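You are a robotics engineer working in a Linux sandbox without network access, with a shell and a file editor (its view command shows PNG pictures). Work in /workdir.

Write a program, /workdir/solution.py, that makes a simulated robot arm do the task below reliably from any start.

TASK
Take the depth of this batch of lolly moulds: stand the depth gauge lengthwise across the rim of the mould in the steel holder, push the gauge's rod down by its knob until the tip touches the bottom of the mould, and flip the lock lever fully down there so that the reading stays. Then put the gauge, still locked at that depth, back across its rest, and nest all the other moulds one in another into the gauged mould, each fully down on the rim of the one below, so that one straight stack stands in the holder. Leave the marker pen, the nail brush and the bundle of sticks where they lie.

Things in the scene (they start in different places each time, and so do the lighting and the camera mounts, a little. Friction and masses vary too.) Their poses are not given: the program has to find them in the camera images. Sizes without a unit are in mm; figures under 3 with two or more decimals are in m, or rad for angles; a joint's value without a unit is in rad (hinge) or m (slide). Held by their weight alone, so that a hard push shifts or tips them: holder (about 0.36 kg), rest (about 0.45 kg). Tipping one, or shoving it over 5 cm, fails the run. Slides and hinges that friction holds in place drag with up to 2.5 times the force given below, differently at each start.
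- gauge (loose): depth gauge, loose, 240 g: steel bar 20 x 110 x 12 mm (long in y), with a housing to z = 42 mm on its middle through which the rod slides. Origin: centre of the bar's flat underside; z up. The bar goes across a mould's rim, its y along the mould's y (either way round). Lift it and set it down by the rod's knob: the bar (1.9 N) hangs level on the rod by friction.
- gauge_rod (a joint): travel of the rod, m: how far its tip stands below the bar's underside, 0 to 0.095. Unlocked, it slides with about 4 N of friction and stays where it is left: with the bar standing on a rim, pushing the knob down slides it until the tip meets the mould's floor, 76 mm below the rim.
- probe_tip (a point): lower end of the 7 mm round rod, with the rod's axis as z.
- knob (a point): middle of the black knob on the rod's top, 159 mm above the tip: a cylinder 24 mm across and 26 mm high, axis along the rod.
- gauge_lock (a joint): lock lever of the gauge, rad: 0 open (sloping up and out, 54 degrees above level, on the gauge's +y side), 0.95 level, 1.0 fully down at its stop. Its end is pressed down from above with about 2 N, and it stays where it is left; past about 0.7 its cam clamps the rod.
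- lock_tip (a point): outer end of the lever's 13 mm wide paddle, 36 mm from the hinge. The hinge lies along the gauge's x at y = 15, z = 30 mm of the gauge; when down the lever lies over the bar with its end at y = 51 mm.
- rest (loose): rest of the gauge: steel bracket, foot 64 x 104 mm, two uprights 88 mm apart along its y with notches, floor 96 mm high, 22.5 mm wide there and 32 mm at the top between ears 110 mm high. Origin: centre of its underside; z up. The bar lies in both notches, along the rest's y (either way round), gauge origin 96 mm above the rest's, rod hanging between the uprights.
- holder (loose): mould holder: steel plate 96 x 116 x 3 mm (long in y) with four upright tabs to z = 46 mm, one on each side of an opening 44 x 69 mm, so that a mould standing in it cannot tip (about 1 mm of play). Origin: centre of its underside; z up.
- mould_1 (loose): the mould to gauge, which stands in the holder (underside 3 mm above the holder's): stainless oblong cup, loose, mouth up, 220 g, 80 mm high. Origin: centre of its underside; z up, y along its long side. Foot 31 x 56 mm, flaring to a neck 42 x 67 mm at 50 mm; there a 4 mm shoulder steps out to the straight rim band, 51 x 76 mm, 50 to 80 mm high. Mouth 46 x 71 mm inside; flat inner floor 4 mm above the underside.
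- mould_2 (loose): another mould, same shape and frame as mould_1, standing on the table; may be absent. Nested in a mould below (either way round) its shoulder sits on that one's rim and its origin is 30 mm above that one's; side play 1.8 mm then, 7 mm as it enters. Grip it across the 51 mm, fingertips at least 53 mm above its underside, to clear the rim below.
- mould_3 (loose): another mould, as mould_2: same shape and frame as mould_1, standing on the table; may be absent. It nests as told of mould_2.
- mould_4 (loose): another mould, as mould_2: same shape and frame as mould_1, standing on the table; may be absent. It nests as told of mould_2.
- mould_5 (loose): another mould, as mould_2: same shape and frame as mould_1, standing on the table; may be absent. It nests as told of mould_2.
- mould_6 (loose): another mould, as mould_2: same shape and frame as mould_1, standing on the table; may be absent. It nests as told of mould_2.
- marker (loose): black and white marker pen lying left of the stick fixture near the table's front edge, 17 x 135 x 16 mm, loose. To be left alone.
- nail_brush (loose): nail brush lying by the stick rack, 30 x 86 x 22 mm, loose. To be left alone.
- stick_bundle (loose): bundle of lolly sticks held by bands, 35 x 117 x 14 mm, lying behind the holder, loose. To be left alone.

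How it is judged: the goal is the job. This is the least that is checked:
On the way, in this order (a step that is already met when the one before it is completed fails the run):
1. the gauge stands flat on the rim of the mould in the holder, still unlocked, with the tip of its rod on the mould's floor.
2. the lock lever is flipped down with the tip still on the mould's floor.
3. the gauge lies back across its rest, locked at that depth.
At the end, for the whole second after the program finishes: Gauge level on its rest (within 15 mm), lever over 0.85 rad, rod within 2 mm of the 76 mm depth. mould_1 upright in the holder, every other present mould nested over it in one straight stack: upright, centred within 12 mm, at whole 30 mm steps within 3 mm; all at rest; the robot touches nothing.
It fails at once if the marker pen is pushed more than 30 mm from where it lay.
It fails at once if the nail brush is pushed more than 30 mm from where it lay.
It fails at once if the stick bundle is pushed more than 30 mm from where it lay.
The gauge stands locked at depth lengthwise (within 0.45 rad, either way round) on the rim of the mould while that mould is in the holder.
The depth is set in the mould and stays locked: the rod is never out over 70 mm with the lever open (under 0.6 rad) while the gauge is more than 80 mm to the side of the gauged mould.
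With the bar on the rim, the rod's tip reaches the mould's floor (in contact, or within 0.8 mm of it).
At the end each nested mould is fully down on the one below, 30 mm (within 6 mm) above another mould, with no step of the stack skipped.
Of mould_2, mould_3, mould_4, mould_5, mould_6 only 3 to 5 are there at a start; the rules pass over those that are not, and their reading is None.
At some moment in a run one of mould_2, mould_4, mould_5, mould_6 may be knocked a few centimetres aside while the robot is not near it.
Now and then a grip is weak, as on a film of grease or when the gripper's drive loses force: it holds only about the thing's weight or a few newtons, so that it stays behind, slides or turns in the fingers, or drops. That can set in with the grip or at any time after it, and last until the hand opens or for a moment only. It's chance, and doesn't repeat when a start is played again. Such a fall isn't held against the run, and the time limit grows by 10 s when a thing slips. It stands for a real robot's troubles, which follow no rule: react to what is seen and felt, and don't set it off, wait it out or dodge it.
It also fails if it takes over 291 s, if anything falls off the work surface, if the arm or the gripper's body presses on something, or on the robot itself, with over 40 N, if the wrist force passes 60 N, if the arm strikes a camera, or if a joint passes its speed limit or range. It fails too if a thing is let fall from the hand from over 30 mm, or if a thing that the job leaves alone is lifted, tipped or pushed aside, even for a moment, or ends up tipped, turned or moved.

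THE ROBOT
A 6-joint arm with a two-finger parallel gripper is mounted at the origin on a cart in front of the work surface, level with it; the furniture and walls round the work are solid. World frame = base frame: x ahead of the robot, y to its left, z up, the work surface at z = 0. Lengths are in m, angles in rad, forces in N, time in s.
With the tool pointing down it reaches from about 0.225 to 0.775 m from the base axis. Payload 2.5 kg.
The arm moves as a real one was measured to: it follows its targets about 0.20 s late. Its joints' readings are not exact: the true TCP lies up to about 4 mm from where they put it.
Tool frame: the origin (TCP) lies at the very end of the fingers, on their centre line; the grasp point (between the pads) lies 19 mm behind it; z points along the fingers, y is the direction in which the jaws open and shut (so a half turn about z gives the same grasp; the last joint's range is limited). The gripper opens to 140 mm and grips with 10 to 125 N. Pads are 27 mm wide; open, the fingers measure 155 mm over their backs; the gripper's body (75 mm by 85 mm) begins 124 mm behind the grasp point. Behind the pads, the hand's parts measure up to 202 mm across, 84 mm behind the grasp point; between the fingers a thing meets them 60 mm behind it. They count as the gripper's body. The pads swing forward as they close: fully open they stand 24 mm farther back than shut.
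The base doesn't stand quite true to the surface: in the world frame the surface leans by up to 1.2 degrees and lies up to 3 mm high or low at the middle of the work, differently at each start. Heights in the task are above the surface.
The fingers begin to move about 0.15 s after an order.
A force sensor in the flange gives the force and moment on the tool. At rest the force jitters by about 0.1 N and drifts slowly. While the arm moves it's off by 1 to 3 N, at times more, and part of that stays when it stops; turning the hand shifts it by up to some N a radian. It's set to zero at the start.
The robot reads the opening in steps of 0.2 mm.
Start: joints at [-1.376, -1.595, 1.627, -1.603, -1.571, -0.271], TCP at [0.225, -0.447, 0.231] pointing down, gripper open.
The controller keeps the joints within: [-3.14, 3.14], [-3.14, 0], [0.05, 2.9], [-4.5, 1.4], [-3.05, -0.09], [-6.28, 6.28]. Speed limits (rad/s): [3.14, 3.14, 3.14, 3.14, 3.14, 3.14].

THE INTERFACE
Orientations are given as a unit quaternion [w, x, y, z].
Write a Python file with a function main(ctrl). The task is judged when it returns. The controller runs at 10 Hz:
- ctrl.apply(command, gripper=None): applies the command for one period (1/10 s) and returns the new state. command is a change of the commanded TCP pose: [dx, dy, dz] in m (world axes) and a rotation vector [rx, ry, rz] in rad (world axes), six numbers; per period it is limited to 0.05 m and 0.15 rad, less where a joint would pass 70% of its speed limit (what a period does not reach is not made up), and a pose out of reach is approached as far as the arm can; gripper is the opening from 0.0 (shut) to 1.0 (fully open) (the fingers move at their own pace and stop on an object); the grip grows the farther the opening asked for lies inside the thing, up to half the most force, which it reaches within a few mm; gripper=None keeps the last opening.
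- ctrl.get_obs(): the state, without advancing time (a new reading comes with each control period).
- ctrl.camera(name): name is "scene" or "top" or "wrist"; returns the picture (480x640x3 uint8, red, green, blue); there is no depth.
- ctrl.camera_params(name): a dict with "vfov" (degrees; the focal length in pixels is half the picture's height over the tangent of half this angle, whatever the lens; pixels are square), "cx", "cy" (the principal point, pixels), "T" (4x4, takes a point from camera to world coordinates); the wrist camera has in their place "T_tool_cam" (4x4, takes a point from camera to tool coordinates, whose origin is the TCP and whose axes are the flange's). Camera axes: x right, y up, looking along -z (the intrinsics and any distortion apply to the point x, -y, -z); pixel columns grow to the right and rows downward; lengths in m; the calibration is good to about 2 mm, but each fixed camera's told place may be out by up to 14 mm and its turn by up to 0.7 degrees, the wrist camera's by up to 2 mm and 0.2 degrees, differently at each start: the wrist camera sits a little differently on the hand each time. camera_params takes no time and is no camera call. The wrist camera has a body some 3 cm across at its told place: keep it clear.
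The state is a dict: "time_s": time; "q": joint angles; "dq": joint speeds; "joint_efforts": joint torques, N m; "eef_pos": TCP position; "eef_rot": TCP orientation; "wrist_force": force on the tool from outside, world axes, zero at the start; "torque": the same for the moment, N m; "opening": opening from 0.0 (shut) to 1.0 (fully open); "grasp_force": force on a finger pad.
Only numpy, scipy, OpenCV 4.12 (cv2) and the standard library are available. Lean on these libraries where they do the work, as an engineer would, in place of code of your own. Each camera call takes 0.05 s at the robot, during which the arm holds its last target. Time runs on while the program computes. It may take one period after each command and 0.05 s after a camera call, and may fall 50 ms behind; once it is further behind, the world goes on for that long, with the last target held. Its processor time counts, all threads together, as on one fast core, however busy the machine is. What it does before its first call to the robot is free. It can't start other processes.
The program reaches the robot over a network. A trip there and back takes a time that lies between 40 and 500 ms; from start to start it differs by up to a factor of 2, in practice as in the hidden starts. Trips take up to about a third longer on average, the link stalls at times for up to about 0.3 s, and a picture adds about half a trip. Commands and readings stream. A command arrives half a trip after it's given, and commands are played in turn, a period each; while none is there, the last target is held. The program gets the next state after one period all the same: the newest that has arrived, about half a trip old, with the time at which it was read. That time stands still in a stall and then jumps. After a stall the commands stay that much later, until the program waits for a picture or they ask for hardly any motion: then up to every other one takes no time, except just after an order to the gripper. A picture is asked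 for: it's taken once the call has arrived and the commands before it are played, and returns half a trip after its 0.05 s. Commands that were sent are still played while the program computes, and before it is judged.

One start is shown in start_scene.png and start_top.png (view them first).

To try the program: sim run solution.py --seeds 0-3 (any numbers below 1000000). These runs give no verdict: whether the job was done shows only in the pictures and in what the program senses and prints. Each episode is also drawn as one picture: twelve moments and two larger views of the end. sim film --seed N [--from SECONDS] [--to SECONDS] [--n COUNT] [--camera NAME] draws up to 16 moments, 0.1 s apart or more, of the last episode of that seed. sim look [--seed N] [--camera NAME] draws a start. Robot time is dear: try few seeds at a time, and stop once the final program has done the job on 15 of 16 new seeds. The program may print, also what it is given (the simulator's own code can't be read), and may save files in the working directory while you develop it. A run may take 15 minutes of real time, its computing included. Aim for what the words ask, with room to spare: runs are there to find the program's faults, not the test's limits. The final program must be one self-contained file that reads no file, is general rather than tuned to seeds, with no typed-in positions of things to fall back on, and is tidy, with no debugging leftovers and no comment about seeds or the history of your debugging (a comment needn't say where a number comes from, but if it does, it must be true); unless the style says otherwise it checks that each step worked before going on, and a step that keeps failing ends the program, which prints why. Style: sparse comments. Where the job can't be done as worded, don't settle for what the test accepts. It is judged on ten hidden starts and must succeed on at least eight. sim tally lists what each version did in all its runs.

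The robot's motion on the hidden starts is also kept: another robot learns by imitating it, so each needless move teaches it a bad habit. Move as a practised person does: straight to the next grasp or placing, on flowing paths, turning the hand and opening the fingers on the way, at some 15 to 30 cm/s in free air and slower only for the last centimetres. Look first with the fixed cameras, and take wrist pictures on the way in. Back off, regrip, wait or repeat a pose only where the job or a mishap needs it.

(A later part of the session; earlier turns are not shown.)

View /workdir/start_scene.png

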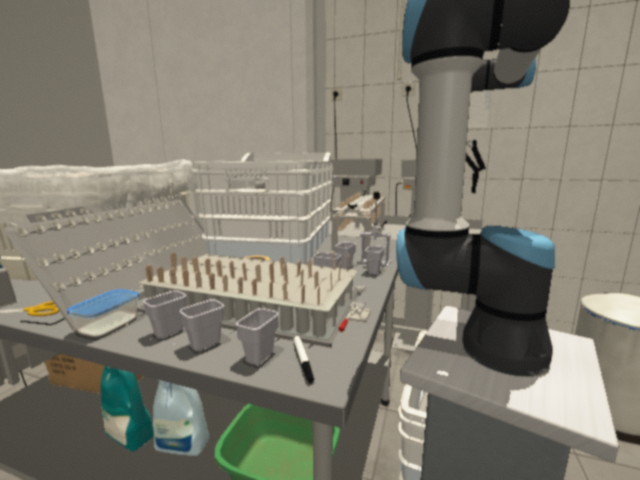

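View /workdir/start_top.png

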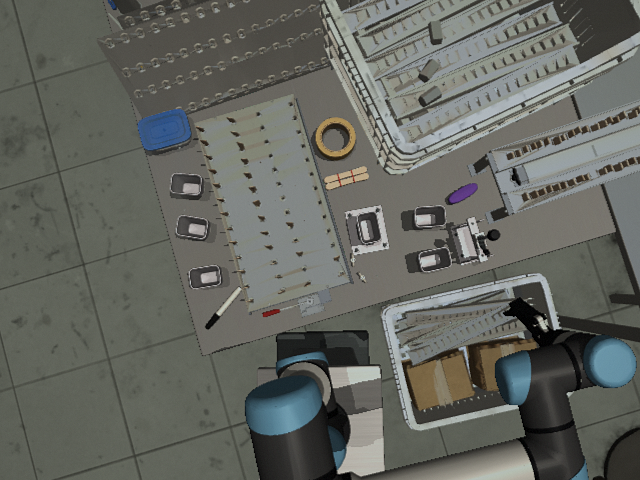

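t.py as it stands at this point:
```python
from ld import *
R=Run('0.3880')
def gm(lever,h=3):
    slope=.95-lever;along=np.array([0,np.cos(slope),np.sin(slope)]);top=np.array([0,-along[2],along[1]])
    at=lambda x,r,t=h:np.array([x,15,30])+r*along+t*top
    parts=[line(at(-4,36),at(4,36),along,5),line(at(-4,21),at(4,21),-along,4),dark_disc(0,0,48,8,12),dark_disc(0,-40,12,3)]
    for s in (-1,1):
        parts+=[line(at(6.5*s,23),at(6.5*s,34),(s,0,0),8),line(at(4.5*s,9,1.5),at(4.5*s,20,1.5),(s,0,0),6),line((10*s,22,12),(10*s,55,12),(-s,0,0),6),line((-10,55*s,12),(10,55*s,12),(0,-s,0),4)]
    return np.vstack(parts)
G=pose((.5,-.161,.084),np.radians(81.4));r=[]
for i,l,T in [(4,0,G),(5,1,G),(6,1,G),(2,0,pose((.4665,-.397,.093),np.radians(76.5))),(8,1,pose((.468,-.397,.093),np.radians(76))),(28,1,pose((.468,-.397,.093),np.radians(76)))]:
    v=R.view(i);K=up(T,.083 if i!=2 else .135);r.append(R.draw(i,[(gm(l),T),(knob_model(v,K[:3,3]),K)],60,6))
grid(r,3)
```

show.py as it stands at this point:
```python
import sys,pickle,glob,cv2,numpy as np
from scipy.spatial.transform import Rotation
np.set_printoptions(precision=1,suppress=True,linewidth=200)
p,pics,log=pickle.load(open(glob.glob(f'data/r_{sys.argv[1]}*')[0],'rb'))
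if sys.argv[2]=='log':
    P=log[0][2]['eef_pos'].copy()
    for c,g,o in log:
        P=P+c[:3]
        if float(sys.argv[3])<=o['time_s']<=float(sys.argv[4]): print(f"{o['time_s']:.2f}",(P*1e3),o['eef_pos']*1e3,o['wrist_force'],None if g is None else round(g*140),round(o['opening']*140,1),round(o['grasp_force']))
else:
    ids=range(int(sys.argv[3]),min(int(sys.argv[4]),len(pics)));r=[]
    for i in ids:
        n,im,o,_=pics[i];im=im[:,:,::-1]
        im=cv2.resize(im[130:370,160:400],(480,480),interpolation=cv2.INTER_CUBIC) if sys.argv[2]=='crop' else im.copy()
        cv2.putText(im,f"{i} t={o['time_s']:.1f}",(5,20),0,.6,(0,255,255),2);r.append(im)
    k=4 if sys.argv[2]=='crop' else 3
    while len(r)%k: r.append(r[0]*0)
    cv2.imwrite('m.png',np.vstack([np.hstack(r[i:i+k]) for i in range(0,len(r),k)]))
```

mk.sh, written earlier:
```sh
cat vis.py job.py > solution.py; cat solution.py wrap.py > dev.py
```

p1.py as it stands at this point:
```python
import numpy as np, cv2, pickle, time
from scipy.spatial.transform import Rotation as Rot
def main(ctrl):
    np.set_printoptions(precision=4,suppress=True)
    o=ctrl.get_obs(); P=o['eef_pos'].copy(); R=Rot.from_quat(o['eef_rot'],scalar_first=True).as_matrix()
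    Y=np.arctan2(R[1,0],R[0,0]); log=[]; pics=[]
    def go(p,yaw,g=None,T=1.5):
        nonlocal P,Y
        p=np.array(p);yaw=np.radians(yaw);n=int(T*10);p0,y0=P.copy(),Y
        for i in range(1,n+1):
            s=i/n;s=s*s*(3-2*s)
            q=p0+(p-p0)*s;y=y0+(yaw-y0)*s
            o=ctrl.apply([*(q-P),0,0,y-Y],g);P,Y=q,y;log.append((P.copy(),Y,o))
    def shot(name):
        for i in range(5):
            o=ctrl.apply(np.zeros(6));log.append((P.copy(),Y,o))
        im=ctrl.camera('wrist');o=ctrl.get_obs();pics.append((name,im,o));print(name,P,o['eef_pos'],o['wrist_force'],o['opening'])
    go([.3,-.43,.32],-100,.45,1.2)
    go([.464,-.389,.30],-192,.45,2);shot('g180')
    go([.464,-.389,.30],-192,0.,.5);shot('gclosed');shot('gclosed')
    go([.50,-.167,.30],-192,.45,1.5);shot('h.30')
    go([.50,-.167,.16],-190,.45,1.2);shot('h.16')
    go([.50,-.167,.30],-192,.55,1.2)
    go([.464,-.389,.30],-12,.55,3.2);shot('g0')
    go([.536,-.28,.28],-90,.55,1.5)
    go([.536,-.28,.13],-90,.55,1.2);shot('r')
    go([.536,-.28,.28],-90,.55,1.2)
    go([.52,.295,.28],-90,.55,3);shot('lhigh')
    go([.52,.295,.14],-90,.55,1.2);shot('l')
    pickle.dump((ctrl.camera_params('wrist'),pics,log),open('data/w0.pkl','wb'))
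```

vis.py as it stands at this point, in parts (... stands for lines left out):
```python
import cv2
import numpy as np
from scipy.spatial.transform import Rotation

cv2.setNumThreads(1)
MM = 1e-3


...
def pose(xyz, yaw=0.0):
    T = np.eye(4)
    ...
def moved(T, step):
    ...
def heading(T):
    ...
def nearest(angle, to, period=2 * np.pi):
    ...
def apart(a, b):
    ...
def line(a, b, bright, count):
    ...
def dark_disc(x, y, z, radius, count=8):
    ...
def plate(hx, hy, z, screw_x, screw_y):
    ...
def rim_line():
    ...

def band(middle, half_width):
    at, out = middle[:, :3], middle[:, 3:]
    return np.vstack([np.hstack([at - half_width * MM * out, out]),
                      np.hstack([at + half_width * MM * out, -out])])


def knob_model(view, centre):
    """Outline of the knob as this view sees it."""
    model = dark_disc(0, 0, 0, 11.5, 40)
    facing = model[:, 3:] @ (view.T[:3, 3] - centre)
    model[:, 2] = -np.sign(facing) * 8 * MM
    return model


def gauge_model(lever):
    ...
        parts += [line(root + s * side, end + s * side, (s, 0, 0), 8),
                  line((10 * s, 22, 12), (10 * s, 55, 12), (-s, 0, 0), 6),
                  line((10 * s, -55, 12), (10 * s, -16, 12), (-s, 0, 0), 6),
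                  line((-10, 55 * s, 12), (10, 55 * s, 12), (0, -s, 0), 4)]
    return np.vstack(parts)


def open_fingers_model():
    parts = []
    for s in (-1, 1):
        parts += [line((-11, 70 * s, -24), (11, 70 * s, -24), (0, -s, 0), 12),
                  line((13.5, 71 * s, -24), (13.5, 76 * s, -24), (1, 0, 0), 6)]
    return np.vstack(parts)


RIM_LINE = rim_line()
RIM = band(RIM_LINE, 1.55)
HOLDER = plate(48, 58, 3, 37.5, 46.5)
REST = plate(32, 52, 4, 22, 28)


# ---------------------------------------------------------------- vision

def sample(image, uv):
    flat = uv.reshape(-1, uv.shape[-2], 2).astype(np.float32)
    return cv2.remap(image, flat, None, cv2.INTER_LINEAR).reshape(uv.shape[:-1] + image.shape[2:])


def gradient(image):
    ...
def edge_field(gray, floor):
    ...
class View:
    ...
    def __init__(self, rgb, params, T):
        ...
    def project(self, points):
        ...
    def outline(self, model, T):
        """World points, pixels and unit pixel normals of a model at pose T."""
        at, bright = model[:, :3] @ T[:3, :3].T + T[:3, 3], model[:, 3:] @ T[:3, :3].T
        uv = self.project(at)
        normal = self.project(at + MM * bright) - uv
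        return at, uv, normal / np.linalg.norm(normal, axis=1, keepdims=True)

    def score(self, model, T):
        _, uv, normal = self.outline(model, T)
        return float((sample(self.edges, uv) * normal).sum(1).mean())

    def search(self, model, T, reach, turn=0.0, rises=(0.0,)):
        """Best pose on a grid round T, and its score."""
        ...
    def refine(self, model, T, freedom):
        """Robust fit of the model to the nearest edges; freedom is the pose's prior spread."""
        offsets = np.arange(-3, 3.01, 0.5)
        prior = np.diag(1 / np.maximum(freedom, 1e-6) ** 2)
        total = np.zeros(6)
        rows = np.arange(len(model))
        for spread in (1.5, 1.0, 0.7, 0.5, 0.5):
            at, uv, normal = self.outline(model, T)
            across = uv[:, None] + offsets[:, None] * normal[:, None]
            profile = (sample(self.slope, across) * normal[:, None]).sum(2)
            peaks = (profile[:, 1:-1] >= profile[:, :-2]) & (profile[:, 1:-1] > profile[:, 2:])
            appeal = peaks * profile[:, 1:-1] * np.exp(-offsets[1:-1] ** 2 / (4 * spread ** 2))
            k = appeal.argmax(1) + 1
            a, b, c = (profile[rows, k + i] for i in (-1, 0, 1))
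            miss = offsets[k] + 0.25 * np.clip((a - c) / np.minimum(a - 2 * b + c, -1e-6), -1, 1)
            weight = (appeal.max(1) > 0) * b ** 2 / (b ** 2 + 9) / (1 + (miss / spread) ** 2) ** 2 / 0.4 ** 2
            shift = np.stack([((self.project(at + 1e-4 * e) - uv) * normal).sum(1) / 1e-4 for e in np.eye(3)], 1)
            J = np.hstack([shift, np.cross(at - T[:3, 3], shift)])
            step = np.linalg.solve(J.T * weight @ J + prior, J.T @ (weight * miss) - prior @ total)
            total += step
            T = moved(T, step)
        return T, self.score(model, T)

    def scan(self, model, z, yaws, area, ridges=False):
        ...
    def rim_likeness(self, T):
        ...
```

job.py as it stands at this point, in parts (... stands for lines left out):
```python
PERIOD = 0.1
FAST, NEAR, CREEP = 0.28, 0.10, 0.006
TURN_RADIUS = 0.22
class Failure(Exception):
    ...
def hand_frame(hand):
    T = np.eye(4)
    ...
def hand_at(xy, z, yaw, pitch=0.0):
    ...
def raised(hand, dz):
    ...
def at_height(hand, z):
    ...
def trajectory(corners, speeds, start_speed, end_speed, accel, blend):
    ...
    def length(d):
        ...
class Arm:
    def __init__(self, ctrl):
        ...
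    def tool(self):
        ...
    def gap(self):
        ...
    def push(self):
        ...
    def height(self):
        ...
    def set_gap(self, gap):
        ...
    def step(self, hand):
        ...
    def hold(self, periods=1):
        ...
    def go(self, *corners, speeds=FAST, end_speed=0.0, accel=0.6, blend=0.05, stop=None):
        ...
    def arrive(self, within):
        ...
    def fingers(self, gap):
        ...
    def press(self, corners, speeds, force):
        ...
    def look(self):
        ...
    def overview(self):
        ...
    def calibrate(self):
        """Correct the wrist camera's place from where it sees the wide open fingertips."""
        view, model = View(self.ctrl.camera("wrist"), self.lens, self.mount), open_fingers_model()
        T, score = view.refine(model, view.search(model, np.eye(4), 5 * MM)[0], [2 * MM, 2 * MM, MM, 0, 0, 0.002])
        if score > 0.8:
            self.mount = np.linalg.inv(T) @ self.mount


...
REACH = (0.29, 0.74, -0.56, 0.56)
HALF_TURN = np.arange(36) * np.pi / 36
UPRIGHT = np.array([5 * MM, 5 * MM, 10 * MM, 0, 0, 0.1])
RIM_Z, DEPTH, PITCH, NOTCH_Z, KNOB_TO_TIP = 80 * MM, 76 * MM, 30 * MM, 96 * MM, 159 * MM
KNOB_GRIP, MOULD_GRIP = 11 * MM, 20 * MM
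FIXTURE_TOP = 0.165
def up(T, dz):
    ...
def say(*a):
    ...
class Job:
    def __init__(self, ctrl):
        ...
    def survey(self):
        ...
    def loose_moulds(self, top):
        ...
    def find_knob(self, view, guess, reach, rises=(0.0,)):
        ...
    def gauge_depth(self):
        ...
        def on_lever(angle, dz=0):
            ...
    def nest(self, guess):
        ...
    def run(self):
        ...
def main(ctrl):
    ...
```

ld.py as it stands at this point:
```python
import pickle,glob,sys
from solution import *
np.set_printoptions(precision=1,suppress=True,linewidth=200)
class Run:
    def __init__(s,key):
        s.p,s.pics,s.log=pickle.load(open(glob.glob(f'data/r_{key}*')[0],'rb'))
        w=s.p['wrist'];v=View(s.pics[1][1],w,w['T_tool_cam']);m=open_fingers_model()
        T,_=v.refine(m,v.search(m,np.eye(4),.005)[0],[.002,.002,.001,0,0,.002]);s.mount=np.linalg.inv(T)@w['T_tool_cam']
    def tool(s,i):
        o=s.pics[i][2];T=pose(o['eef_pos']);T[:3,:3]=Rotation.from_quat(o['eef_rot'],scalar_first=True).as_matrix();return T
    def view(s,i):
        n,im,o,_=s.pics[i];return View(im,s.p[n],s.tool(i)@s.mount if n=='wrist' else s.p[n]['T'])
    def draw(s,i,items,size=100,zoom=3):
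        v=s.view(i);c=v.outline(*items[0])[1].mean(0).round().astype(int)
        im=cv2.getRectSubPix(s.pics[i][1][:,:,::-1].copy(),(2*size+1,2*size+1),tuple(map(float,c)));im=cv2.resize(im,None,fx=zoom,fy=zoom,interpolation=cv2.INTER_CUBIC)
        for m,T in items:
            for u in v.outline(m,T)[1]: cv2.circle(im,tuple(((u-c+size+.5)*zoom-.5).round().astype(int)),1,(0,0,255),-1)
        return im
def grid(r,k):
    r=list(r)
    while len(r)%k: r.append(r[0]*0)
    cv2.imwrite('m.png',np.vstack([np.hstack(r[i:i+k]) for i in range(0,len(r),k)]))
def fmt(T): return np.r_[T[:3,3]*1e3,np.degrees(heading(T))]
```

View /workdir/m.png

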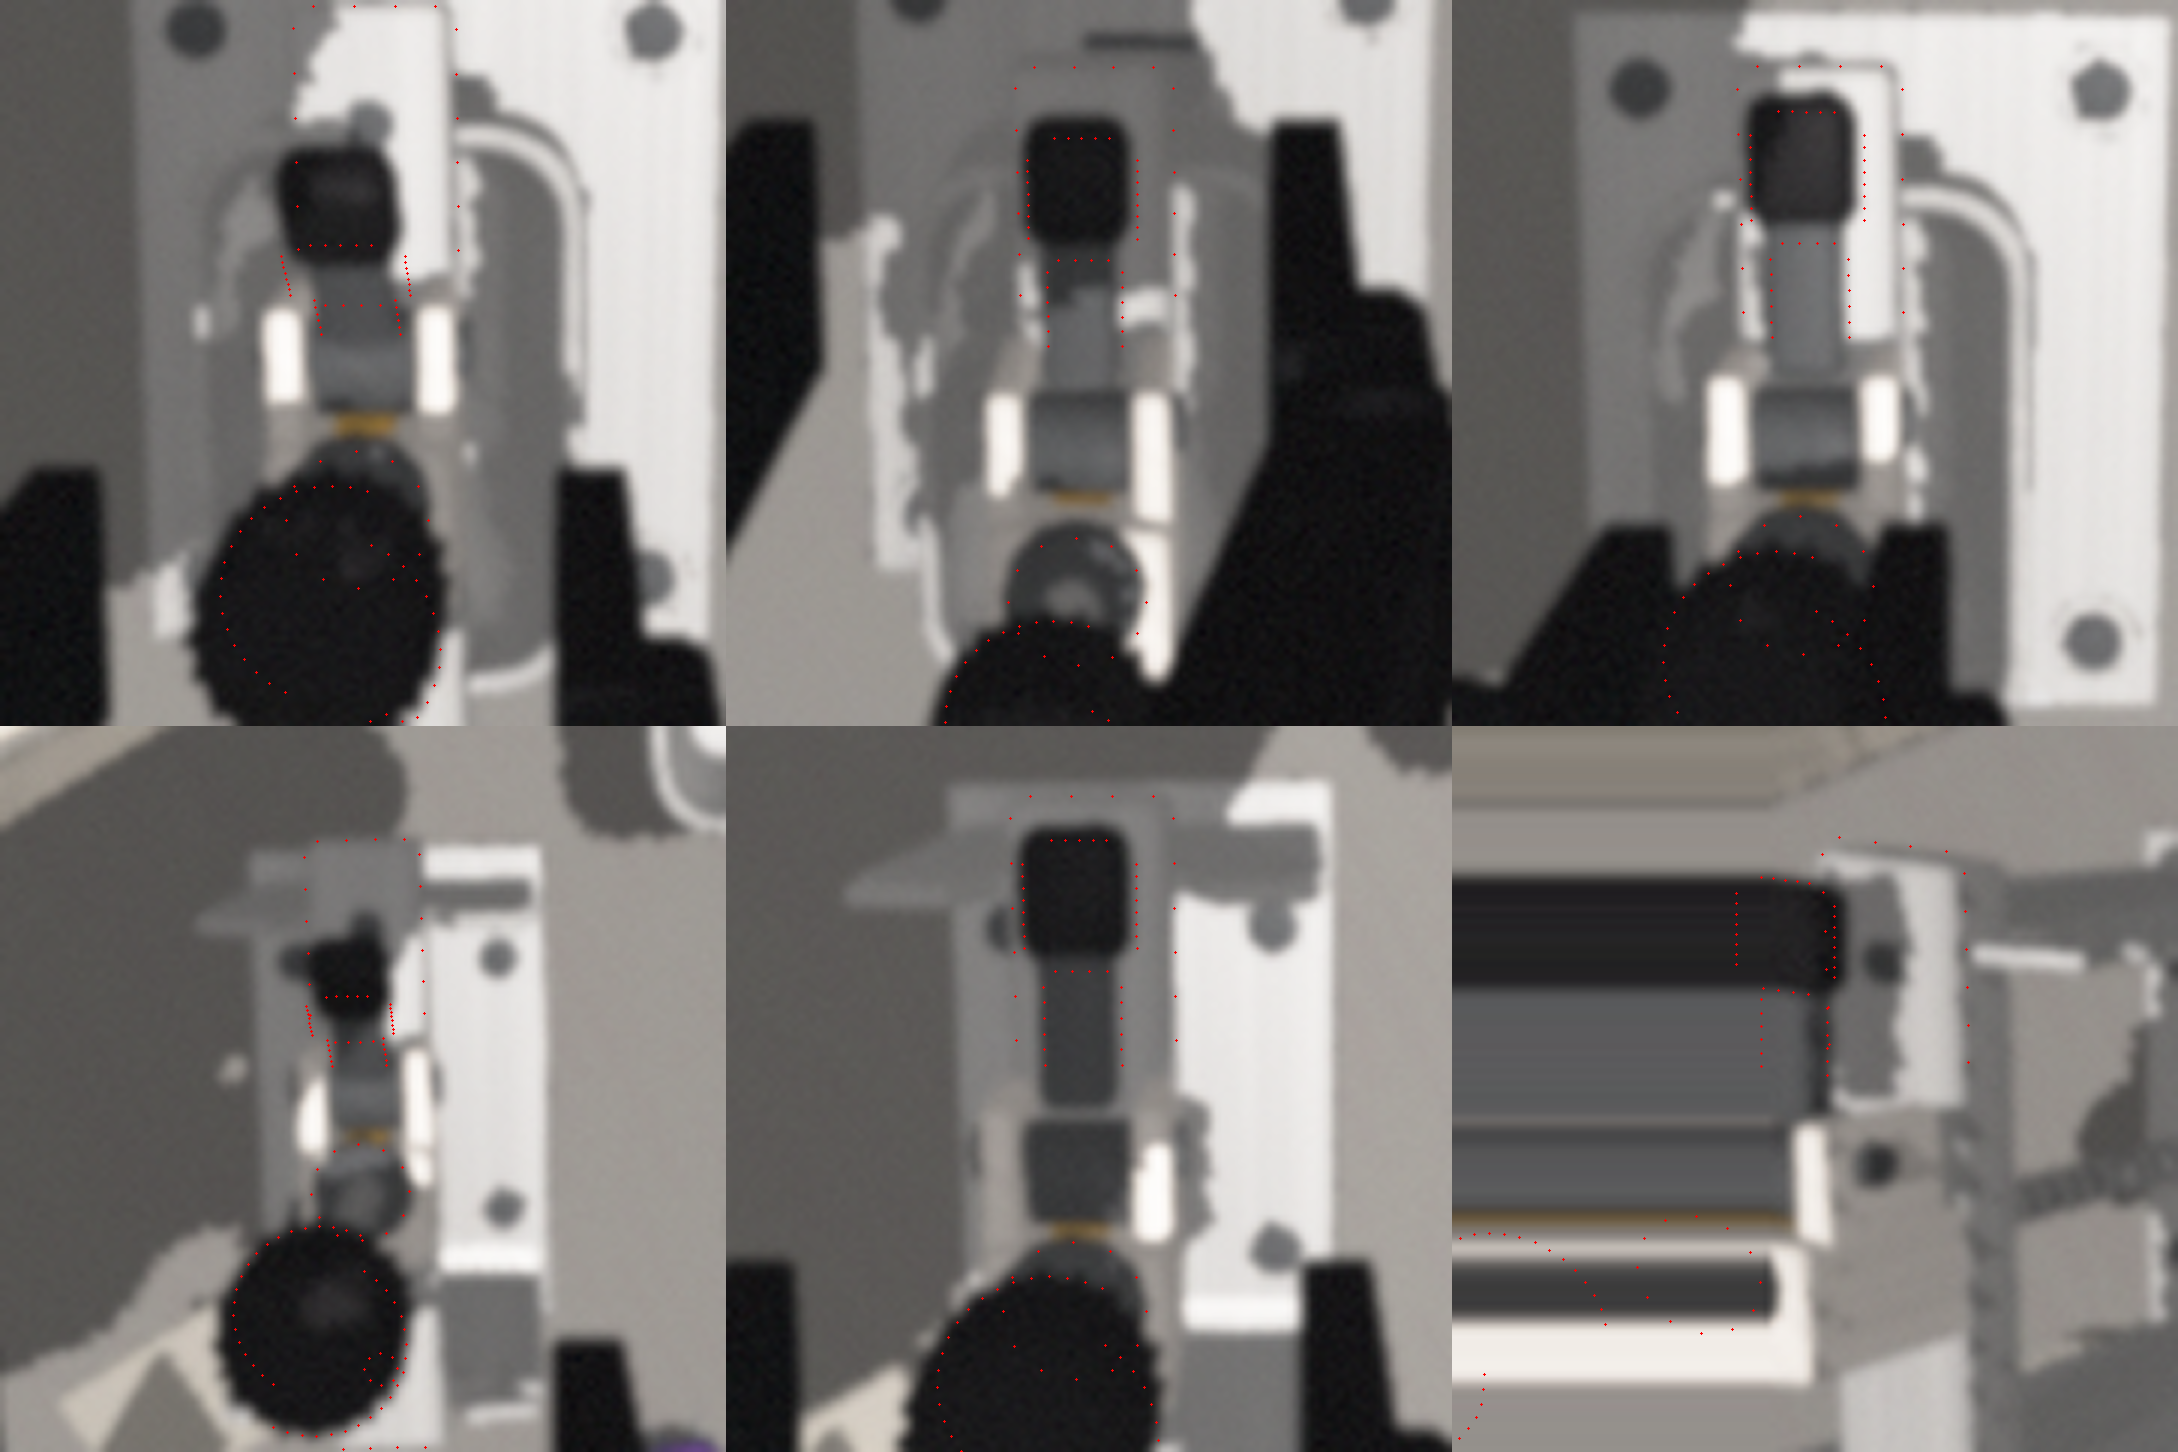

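```bash
cd /workdir; cat > t.py <<'E'
from ld import *
import itertools
from scipy.optimize import least_squares
R=Run('0.3880')
def silhouette(view,T,vertices,count):
    hull=vertices[cv2.convexHull(view.project(vertices@T[:3,:3].T+T[:3,3]).astype(np.float32),returnPoints=False)[:,0]]
    eye=T[:3,:3].T@(view.T[:3,3]-T[:3,3]);eye/=np.linalg.norm(eye)
    sides=np.roll(hull,-1,0)-hull;out=np.cross(sides,eye);lengths=np.linalg.norm(out,axis=1)
    out*=(np.sign(((hull-hull.mean(0))*out).sum(1))/lengths)[:,None]
    ends=np.cumsum(lengths);s=(np.arange(count)+.5)/count*ends[-1];k=np.searchsorted(ends,s)
    return np.hstack([hull[k]+sides[k]*(1-(ends[k]-s)/lengths[k])[:,None],out[k]])
def knob(r,h,r2=9): return np.vstack([dark_disc(0,0,z,q,24)[:,:3] for z,q in((h,r),(-h,r),(13,r2),(-13,r2))])
def paddle(lever,a=22.5,b=38,w=6.3,t=2.8):
    s=.95-lever;c=1.2
    V=[(x*(w-c*(k!=0)),(a+b)/2+y*((b-a)/2-c*(k!=1)),z*(t-c*(k!=2))) for x,y,z in itertools.product((-1,1),repeat=3) for k in range(3)]
    return (Rotation.from_euler('x',s).apply(V)+[0,15,30])*MM
def edges(v,m,T,w=4):
    at,uv,n=v.outline(m,T);off=np.arange(-w,w+.01,.25)
    pr=(sample(v.slope,uv[:,None]+off[:,None]*n[:,None])*n[:,None]).sum(2);k=pr.argmax(1);b=pr.max(1)
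    w=np.maximum(pr-.6*b[:,None],0);o=(w*off).sum(1)/(w.sum(1)+1e-9)
    return o,(b>4)&(k>0)&(k<len(off)-1)
r=[]
for i,T0 in [(2,pose((.4655,-.397,.228))),(4,pose((.5,-.161,.167))),(8,pose((.468,-.397,.177))),(5,pose((.5,-.161,.167)))]:
  for rr,h in((12,13),(12,11),(12,9)):
    v=R.view(i);m=silhouette(v,T0,knob(rr,h),40);T,s=v.refine(m,v.search(m,T0,.004)[0],[.005,.005,.02,0,0,0]);print(i,rr,h,fmt(T),round(s,2),edges(v,m,T,2)[0].std().round(2))
    if h==11:r.append(R.draw(i,[(m,T)],40,6))
G=pose((.5,-.161,.084),np.radians(81.4))
for i,T in [(4,G),(6,G),(2,pose((.4665,-.397,.093),np.radians(76.5))),(8,pose((.468,-.397,.093),np.radians(76)))]:
    v=R.view(i);best=[]
    for l in np.arange(-.2,1.1,.05):
        m=silhouette(v,T,paddle(l),32);best.append((v.score(m,T),l))
    s,l=max(best);print(i,s,l);m=silhouette(v,T,paddle(l),32);r.append(R.draw(i,[(m,T)],40,6))
grid(r,4)
pp,pics,_=pickle.load(open('data/w0.pkl','rb'));R.pics=[('wrist',im,o,0) for _,im,o in pics]
T=pose((.4665,-.397,.093),np.radians(76.5))
for i in (0,3,6):
    v=R.view(i);o=[]
    for l in np.arange(-.2,.5,.1):
        m=silhouette(v,T,paddle(l),32);T2,s=v.refine(m,v.search(m,T,.004)[0],[.005,.005,0,0,0,0]);o.append((round(l,1),fmt(T2)[:2].round(1).tolist(),round(s,2)))
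    print(i,o)
E
python3 t.py
```

View /workdir/m.png

```text
2 12 13 [ 470.5 -399.9  206.4   -0. ] 0.94 0.63
2 12 11 [ 470.3 -399.8  209.     0. ] 0.97 0.41
2 12 9 [ 468.7 -398.7  216.8   -0. ] 0.97 0.28
4 12 13 [ 500.2 -161.9  158.1    0. ] 0.88 0.83
4 12 11 [ 502.3 -162.9  155.    -0. ] 0.96 0.54
4 12 9 [ 500.3 -162.   161.7    0. ] 0.96 0.39
8 12 13 [ 468.9 -398.3  168.8   -0. ] 0.87 0.93
8 12 11 [ 470.6 -399.4  167.8    0. ] 0.95 0.59
8 12 9 [ 469.5 -398.8  171.2   -0. ] 0.96 0.41
5 12 13 [ 501.9 -162.5  167.5    0. ] 0.39 1.16
5 12 11 [ 507.1 -164.6  154.1    0. ] 0.55 0.88
5 12 9 [ 500.6 -161.9  166.3    0. ] 0.54 0.8
4 0.8958628386528433 0.1499999999999999
6 0.9113895041501258 0.9999999999999998
2 0.8817662753970564 0.09999999999999992
8 0.9442922522232962 0.9999999999999998
0 [(np.float64(-0.2), [462.6, -394.8], 0.55), (np.float64(-0.1), [461.8, -395.7], 0.84), (np.float64(0.0), [462.9, -396.2], 0.86), (np.float64(0.1), [465.8, -397.1], 0.88), (np.float64(0.2), [468.2, -397.8], 0.86), (np.float64(0.3), [470.4, -398.4], 0.85), (np.float64(0.4), [471.6, -399.1], 0.84)]
3 [(np.float64(-0.2), [466.1, -392.1], 0.29), (np.float64(-0.1), [463.5, -393.9], 0.9), (np.float64(0.0), [464.3, -396.2], 0.95), (np.float64(0.1), [466.9, -397.7], 0.95), (np.float64(0.2), [469.2, -399.6], 0.94), (np.float64(0.3), [471.1, -401.6], 0.93), (np.float64(0.4), [466.2, -397.4], -0.08)]
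6 [(np.float64(-0.2), [463.0, -394.0], 0.62), (np.float64(-0.1), [462.5, -395.2], 0.88), (np.float64(0.0), [463.9, -396.2], 0.91), (np.float64(0.1), [465.2, -397.1], 0.93), (np.float64(0.2), [466.5, -398.0], 0.94), (np.float64(0.3), [467.5, -398.9], 0.92), (np.float64(0.4), [468.0, -399.8], 0.92)]
```

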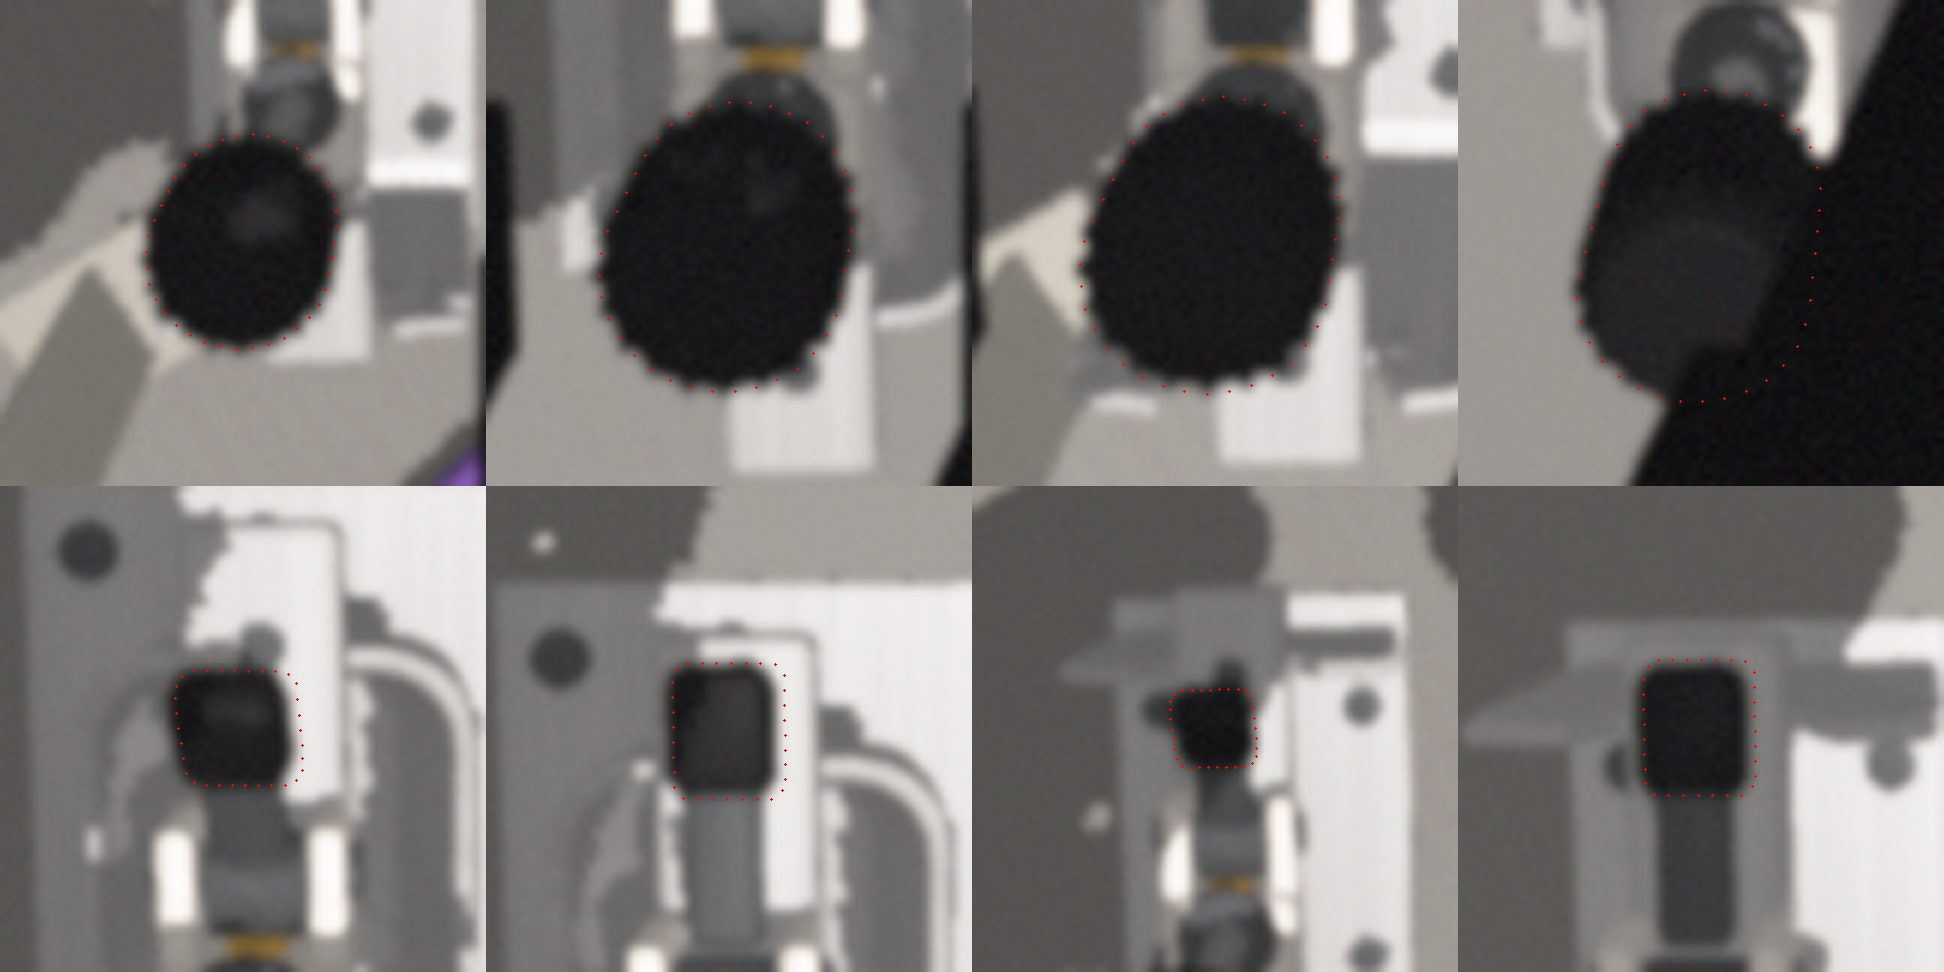

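```bash
cd /workdir; python3 - <<'E'
s=open('vis.py').read()
a=s.index('def knob_model');b=s.index('def open_fingers_model')
s=s[:a]+'''def paddle(lever):
    """Corners of the lever's paddle in the gauge's frame."""
    signs = np.array(list(itertools.product((-1, 1), repeat=3)))
    corners = np.vstack([signs * ([4.9, 6.4, 1.6] + 1.2 * e) for e in np.eye(3)]) + [0, 30.2, 0]
    return (Rotation.from_euler("x", 0.95 - lever).apply(corners) + [0, 15, 30]) * MM


def bar_model():
    parts = [dark_disc(0, -40, 12, 3), dark_disc(0, 0, 47, 8, 12)]
    for s in (-1, 1):
        parts += [line((10 * s, 22, 12), (10 * s, 55, 12), (-s, 0, 0), 6),
                  line((10 * s, -55, 12), (10 * s, -16, 12), (-s, 0, 0), 6),
                  line((-10, 55 * s, 12), (10, 55 * s, 12), (0, -s, 0), 4)]
    return np.vstack(parts)


'''+s[b:]
s=s.replace("import cv2\n","import itertools\n\nimport cv2\n",1)
s=s.replace("REST = plate(32, 52, 4, 22, 28)\n","""REST = plate(32, 52, 4, 22, 28)
BAR = bar_model()
KNOB = np.vstack([dark_disc(0, 0, s * z, r, 24)[:, :3] for s in (-1, 1) for z, r in ((9, 11.65), (13, 8.5))])
""")
s=s.replace("RIM = band(RIM_LINE, 1.55)\n","""RIM = band(RIM_LINE, 1.55)
# A rim in shadow may be darker than what lies behind it.
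RIM_ANY_LIGHT = np.vstack([RIM, RIM[len(RIM_LINE):] * [1, 1, 1, -1, -1, -1]])
""")
s=s.replace('''    def score(self''','''    def silhouette(self, corners, T, count):
        """Model of a dark convex body's outline as seen from here."""
        uv = self.project(corners @ T[:3, :3].T + T[:3, 3])
        hull = corners[cv2.convexHull(uv.astype(np.float32), returnPoints=False)[:, 0]]
        sides = np.roll(hull, -1, 0) - hull
        out = np.cross(sides, (self.T[:3, 3] - T[:3, 3]) @ T[:3, :3])
        lengths = np.linalg.norm(out, axis=1)
        out *= (np.sign(((hull - hull.mean(0)) * out).sum(1)) / lengths)[:, None]
        ends = np.cumsum(lengths)
        run = (np.arange(count) + 0.5) / count * ends[-1]
        k = np.searchsorted(ends, run)
        return np.hstack([hull[k] + sides[k] * (1 - (ends[k] - run) / lengths[k])[:, None], out[k]])

    def score(self''')
s=s.replace("return T, self.score(model, T)","return T")
open('vis.py','w').write(s)
j=open('job.py').read()
j=j.replace('''        T, score = view.refine(model, view.search(model, np.eye(4), 5 * MM)[0], [2 * MM, 2 * MM, MM, 0, 0, 0.002])
        if score > 0.8:''','''        T = view.refine(model, view.search(model, np.eye(4), 5 * MM)[0], [2 * MM, 2 * MM, MM, 0, 0, 0.002])
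        if view.score(model, T) > 0.8:''')
open('job.py','w').write(j)
l=open('ld.py').read().replace("T,_=v.refine","T=v.refine");open('ld.py','w').write(l)
E
sh mk.sh
cat > t.py <<'E'
from ld import *
R=Run('0.3880')
print('held')
for i in (10,11,14,15,18,19,22,23,26,27):
    v=R.view(i);v.T=R.mount;o=[]
    for M in (RIM,RIM_ANY_LIGHT):
        M=M[(np.abs(M[:,1])>.02)&~((M[:,1]<0)&(M[:,1]>-.033)&(M[:,0]>0))]
        T0=pose((0,0,-.021),-np.pi/2);T,s=v.search(RIM,T0,.004,0,(-.004,0,.004));T=v.refine(M,T,[.005,.001,.01,0,.02,.003]);o+=[fmt(T),(T[0,2]*57).round(1),round(v.score(RIM,T),2)]
    print(i,*o)
print('top')
for k,i in enumerate((12,16,20,24,28)):
    v=R.view(i);o=[]
    for M in (RIM,RIM_ANY_LIGHT):
        T0=pose((.499,-.161,.114+.03*k),np.radians(81));T,s=v.search(RIM,T0,.005,.05);T=v.refine(M,T,UPRIGHT);o+=[fmt(T),round(v.score(RIM,T),2)]
    print(i,*o,[round(v.search(RIM,up(T0,d),.005,.05)[1],2) for d in (-.03,-.015,0,.015)])
import time
for i in (9,13,17,21,25):
    v=R.view(i);c=R.tool(i)[:2,3];t=time.process_time()
    f=v.scan(RIM,.083,HALF_TURN,(c[0]-.13,c[0]+.13,c[1]-.13,c[1]+.13));print(round(time.process_time()-t,3))
    for T,s in f[:4]:
        T=v.refine(RIM_ANY_LIGHT,v.search(RIM,T,.003,.05,(-.006,0,.006))[0],UPRIGHT);print('   ',round(s,2),fmt(T),round(v.score(RIM,T),2),round(v.score(RIM[:len(RIM_LINE)],T),2))
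E
python3 t.py
```

```text
held
10 [  0.1   0.2 -22.7 -90. ] 0.6 0.44 [  0.1   0.2 -22.4 -90. ] 0.1 0.45
11 [ -0.2   0.1 -21.5 -90. ] 0.5 0.3 [ -0.2   0.  -21.8 -90. ] 0.4 0.29
14 [ -0.4   0.2 -20.6 -90. ] -0.0 0.48 [ -0.5   0.2 -20.1 -90. ] -0.5 0.49
15 [ -0.5   0.2 -20.4 -90. ] 0.2 0.3 [ -0.5   0.2 -20.5 -90. ] -0.0 0.3
18 [  0.3   0.2 -22.2 -90. ] 0.5 0.43 [  0.3   0.2 -22.2 -90. ] 0.5 0.43
19 [  0.2   0.1 -21.7 -90. ] 0.0 0.43 [  0.2   0.1 -21.7 -90. ] -0.0 0.43
22 [  0.1  -0.  -20.2 -90. ] 0.0 0.55 [  0.1   0.  -20.1 -90. ] -0.1 0.56
23 [  0.2   0.1 -21.  -90. ] 1.0 0.28 [  0.2   0.  -21.1 -90. ] 0.8 0.28
26 [  0.3   0.2 -22.1 -90. ] 0.6 0.47 [  0.3   0.2 -22.1 -90. ] 0.6 0.47
27 [  0.2   0.2 -22.2 -90. ] 0.4 0.25 [  0.2   0.1 -21.6 -90. ] 0.5 0.26
top
12 [ 499.7 -161.3  114.4   80.8] 0.53 [ 499.9 -161.3  114.    80.9] 0.52 [0.24, 0.25, 0.51, 0.25]
16 [ 499.6 -161.4  145.3   81. ] 0.46 [ 500.  -161.5  144.4   81.4] 0.46 [0.26, 0.23, 0.49, 0.29]
20 [ 497.1 -161.1  174.8   81.1] 0.4 [ 497.4 -161.2  174.    81.3] 0.39 [0.26, 0.28, 0.42, 0.31]
24 [ 497.1 -160.9  205.4   82.7] 0.44 [ 497.6 -160.9  204.2   82.9] 0.42 [0.23, 0.25, 0.44, 0.33]
28 [ 497.3 -161.1  235.2   83. ] 0.42 [ 497.5 -161.1  234.5   83.1] 0.41 [0.2, 0.24, 0.42, 0.32]
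0.051
    0.55 [ 535.5 -280.2   80.1  177.4] 0.57 0.71
    0.35 [ 408.1 -290.5   77.8  171.3] 0.46 0.36
    0.34 [ 499.1 -161.1   82.5   81.4] 0.38 0.43
    0.27 [ 431.6 -414.3   80.    70.9] 0.31 0.54
0.053
    0.52 [ 407.8 -290.9   81.   171.4] 0.65 0.81
    0.29 [ 316.3 -408.7   85.7    9.6] 0.24 0.24
    0.28 [ 487.3 -185.5   83.5   81.8] 0.27 0.31
    0.27 [ 536.2 -222.9   77.2  147.5] 0.25 0.41
0.054
    0.65 [401.3 289.5  85.2   4.5] 0.82 0.68
    0.53 [624.8 317.   86.9   9.9] 0.55 0.37
    0.46 [511.8 295.8  87.4   6. ] 0.68 0.72
    0.29 [562.3 303.5  77.8   6.6] 0.34 0.27
0.045
    0.44 [401.3 289.6  87.5   4.1] 0.66 0.75
    0.27 [450.6 296.8  87.    4.8] 0.23 0.17
    0.23 [350.4 303.5  74.9   3.7] 0.21 0.23
    0.23 [391.2 229.8  84.4 105.2] 0.34 0.54
0.049
    0.4 [624.5 316.   88.   10.3] 0.68 0.7
    0.27 [678.1 304.3  91.3  15.1] 0.33 0.3
    0.27 [745.  319.4  93.   25.1] 0.24 0.05
    0.26 [574.2 316.4  86.2   9.7] 0.27 0.2
```

```bash
cd /workdir; python3 show.py 0.3880 log 52.5 57; cat > t.py <<'E'
from ld import *
R=Run('0.3880')
for i in (4,11,12,15,16,19,20,23,24):
    v=R.view(i);M=HOLDER[HOLDER[:,1]>.02];T0=pose((.501,-.160,0),np.radians(81.2));print(i,R.pics[i][2]['time_s'],fmt(v.refine(M,T0,UPRIGHT*[1,1,0,1,1,1])))
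grid([R.draw(i,[(RIM,pose((.4999,-.1613,z),np.radians(81)))],110,3) for i,z in ((16,.144),(19,.144),(20,.174))],3)
E
python3 t.py
```

View /workdir/m.png

```text
52.59 [ 499.6 -161.3  215.3] [ 499.7 -159.4  227.5] [  4.7 -15.6  -2.7] 41 49.2 45
52.68 [ 499.6 -161.3  215.3] [ 499.6 -160.5  221.1] [  4.7 -15.4  -2.9] 41 49.2 45
52.79 [ 499.6 -161.3  215.3] [ 499.6 -161.   217.3] [  4.9 -15.   -2.4] 41 49.2 45
53.09 [ 499.6 -161.3  212.9] [ 499.5 -161.3  215.2] [  4.6 -15.   -2.3] 41 49.2 45
53.19 [ 499.5 -161.3  205.7] [ 499.6 -161.3  214.8] [  4.6 -15.2  -1.7] 41 49.2 45
53.29 [ 499.4 -161.3  196.8] [ 499.5 -161.3  212.6] [  4.8 -15.4  -1.9] 41 49.2 45
53.39 [ 499.4 -161.3  187.8] [ 499.6 -161.3  207.6] [  4.3 -15.1  -2. ] 41 49.2 45
53.48 [ 499.4 -161.3  178.9] [ 499.5 -161.3  201.2] [  4.2 -15.6  -1.4] 41 49.2 45
53.59 [ 499.4 -161.3  169.9] [ 499.5 -161.3  192.7] [  4.1 -15.3  -2.7] 41 49.2 45
53.68 [ 499.4 -161.3  162.1] [ 499.5 -161.3  185.2] [  4.7 -15.1  -1.8] 41 49.2 45
53.79 [ 499.4 -161.3  158.8] [ 499.4 -161.3  175.9] [  3.7 -15.   -1.5] 41 49.2 45
53.89 [ 499.4 -161.3  158.1] [ 499.4 -161.3  168. ] [  4.2 -15.3  -1.4] 41 49.2 44
53.98 [ 499.4 -161.3  157.5] [ 499.3 -161.2  163.3] [  3.8 -15.5  -2.2] 41 49.2 44
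54.09 [ 499.4 -161.3  156.9] [ 499.3 -161.2  159.8] [  3.9 -15.1  -1.3] 41 49.2 44
54.19 [ 499.4 -161.3  156.3] [ 499.3 -161.2  158.3] [  3.3 -15.1  -1.1] 41 49.2 44
54.29 [ 499.4 -161.3  155.7] [ 499.3 -161.2  157.3] [  3.4 -15.1  -0.9] 41 49.2 44
54.39 [ 499.4 -161.3  155.1] [ 499.3 -161.2  156.6] [  3.3 -14.8  -0.9] 41 49.2 44
54.49 [ 499.4 -161.3  154.5] [ 499.3 -161.2  156. ] [  3.2 -15.   -1. ] 41 49.2 44
54.59 [ 499.4 -161.3  153.9] [ 499.3 -161.2  155.4] [  3.1 -14.8  -1. ] 41 49.2 44
54.69 [ 499.4 -161.3  153.3] [ 499.4 -161.3  155. ] [  2.8 -14.4   3.7] 41 49.2 44
54.79 [ 499.4 -161.3  155. ] [ 499.5 -161.3  154.6] [  2.9 -14.7   4. ] 41 49.2 45
54.88 [ 499.4 -161.3  155. ] [ 499.5 -161.3  154.2] [  2.7 -14.7   3.9] 41 49.2 45
54.98 [ 499.4 -161.3  155. ] [ 499.3 -161.2  154.3] [  3.4 -14.8  -0.9] 41 49.2 45
55.09 [ 499.4 -161.3  155. ] [ 499.3 -161.2  154.5] [  3.2 -15.1  -1.9] 41 49.2 45
55.19 [ 499.4 -161.3  155. ] [ 499.3 -161.2  154.6] [  3.5 -15.   -1.9] 74 49.2 45
55.28 [ 499.4 -161.3  155. ] [ 499.3 -161.2  154.7] [  3.5 -15.   -2.1] 74 49.2 45
55.39 [ 499.4 -161.3  155. ] [ 499.5 -161.3  154.9] [  4.3 -15.    0.4] 74 63.1 0
55.49 [ 499.4 -161.3  155. ] [ 499.5 -161.3  155. ] [  4.5 -15.2  -0.2] 74 74.0 0
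55.77 [ 499.4 -161.3  157.8] [ 499.5 -161.3  155. ] [  4.4 -15.1  -0.1] 74 74.0 0
55.87 [ 499.4 -161.3  166.3] [ 499.4 -161.2  155.2] [  4.5 -14.7  -0.2] 74 74.0 0
55.98 [ 499.2 -160.2  180.4] [ 499.4 -161.2  157.5] [  4.1 -15.2  -0.8] 74 74.0 0
56.08 [ 497.5 -152.   194.3] [ 499.4 -161.1  163.7] [  4.8 -15.3  -0.4] 74 74.0 0
56.17 [ 494.5 -136.9  199.7] [ 499.2 -159.7  174. ] [  4.4 -15.7  -0.8] 74 74.0 0
56.27 [ 490.9 -119.3  200. ] [ 498.2 -154.1  185.5] [  4.8 -16.3  -0.6] 74 74.0 0
56.38 [486.3 -96.6 200. ] [ 496.2 -143.1  193.7] [  5.8 -16.    1. ] 74 74.0 0
56.48 [480.9 -70.1 200. ] [ 493.  -127.6  197.6] [  5.6 -15.6   0.7] 74 74.0 0
56.58 [475.4 -43.4 200. ] [ 489.2 -107.7  199.2] [  6.9 -15.1  -0.3] 74 74.0 0
56.67 [470.  -16.7 200. ] [485.  -86.1 199.7] [  7.2 -13.   -0.3] 74 74.0 0
56.77 [464.6  10.  200. ] [479.5 -58.5 200. ] [  7.4 -13.7   1. ] 74 74.0 0
56.88 [459.1  36.7 200. ] [474.4 -33.  200.1] [  7.1 -11.2   0.3] 74 74.0 0
56.98 [453.7  63.4 200. ] [469.2  -7.4 200.1] [  6.7 -10.7   0.4] 74 74.0 0
4 11.2417 [ 500.9 -160.2    0.    81.3]
11 31.7583 [ 500.9 -160.3   -0.    80.9]
12 34.575 [ 500.5 -160.5    0.    81. ]
15 41.5667 [ 501.2 -160.3   -0.    81.1]
16 44.325 [ 500.7 -160.4   -0.    81.2]
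19 52.9833 [ 501.  -160.4   -0.    81.3]
20 55.675 [ 500.7 -160.5   -0.    81. ]
23 64.1167 [ 501.1 -160.6   -0.    81.1]
24 67.175 [ 500.8 -160.4   -0.    81.1]
```

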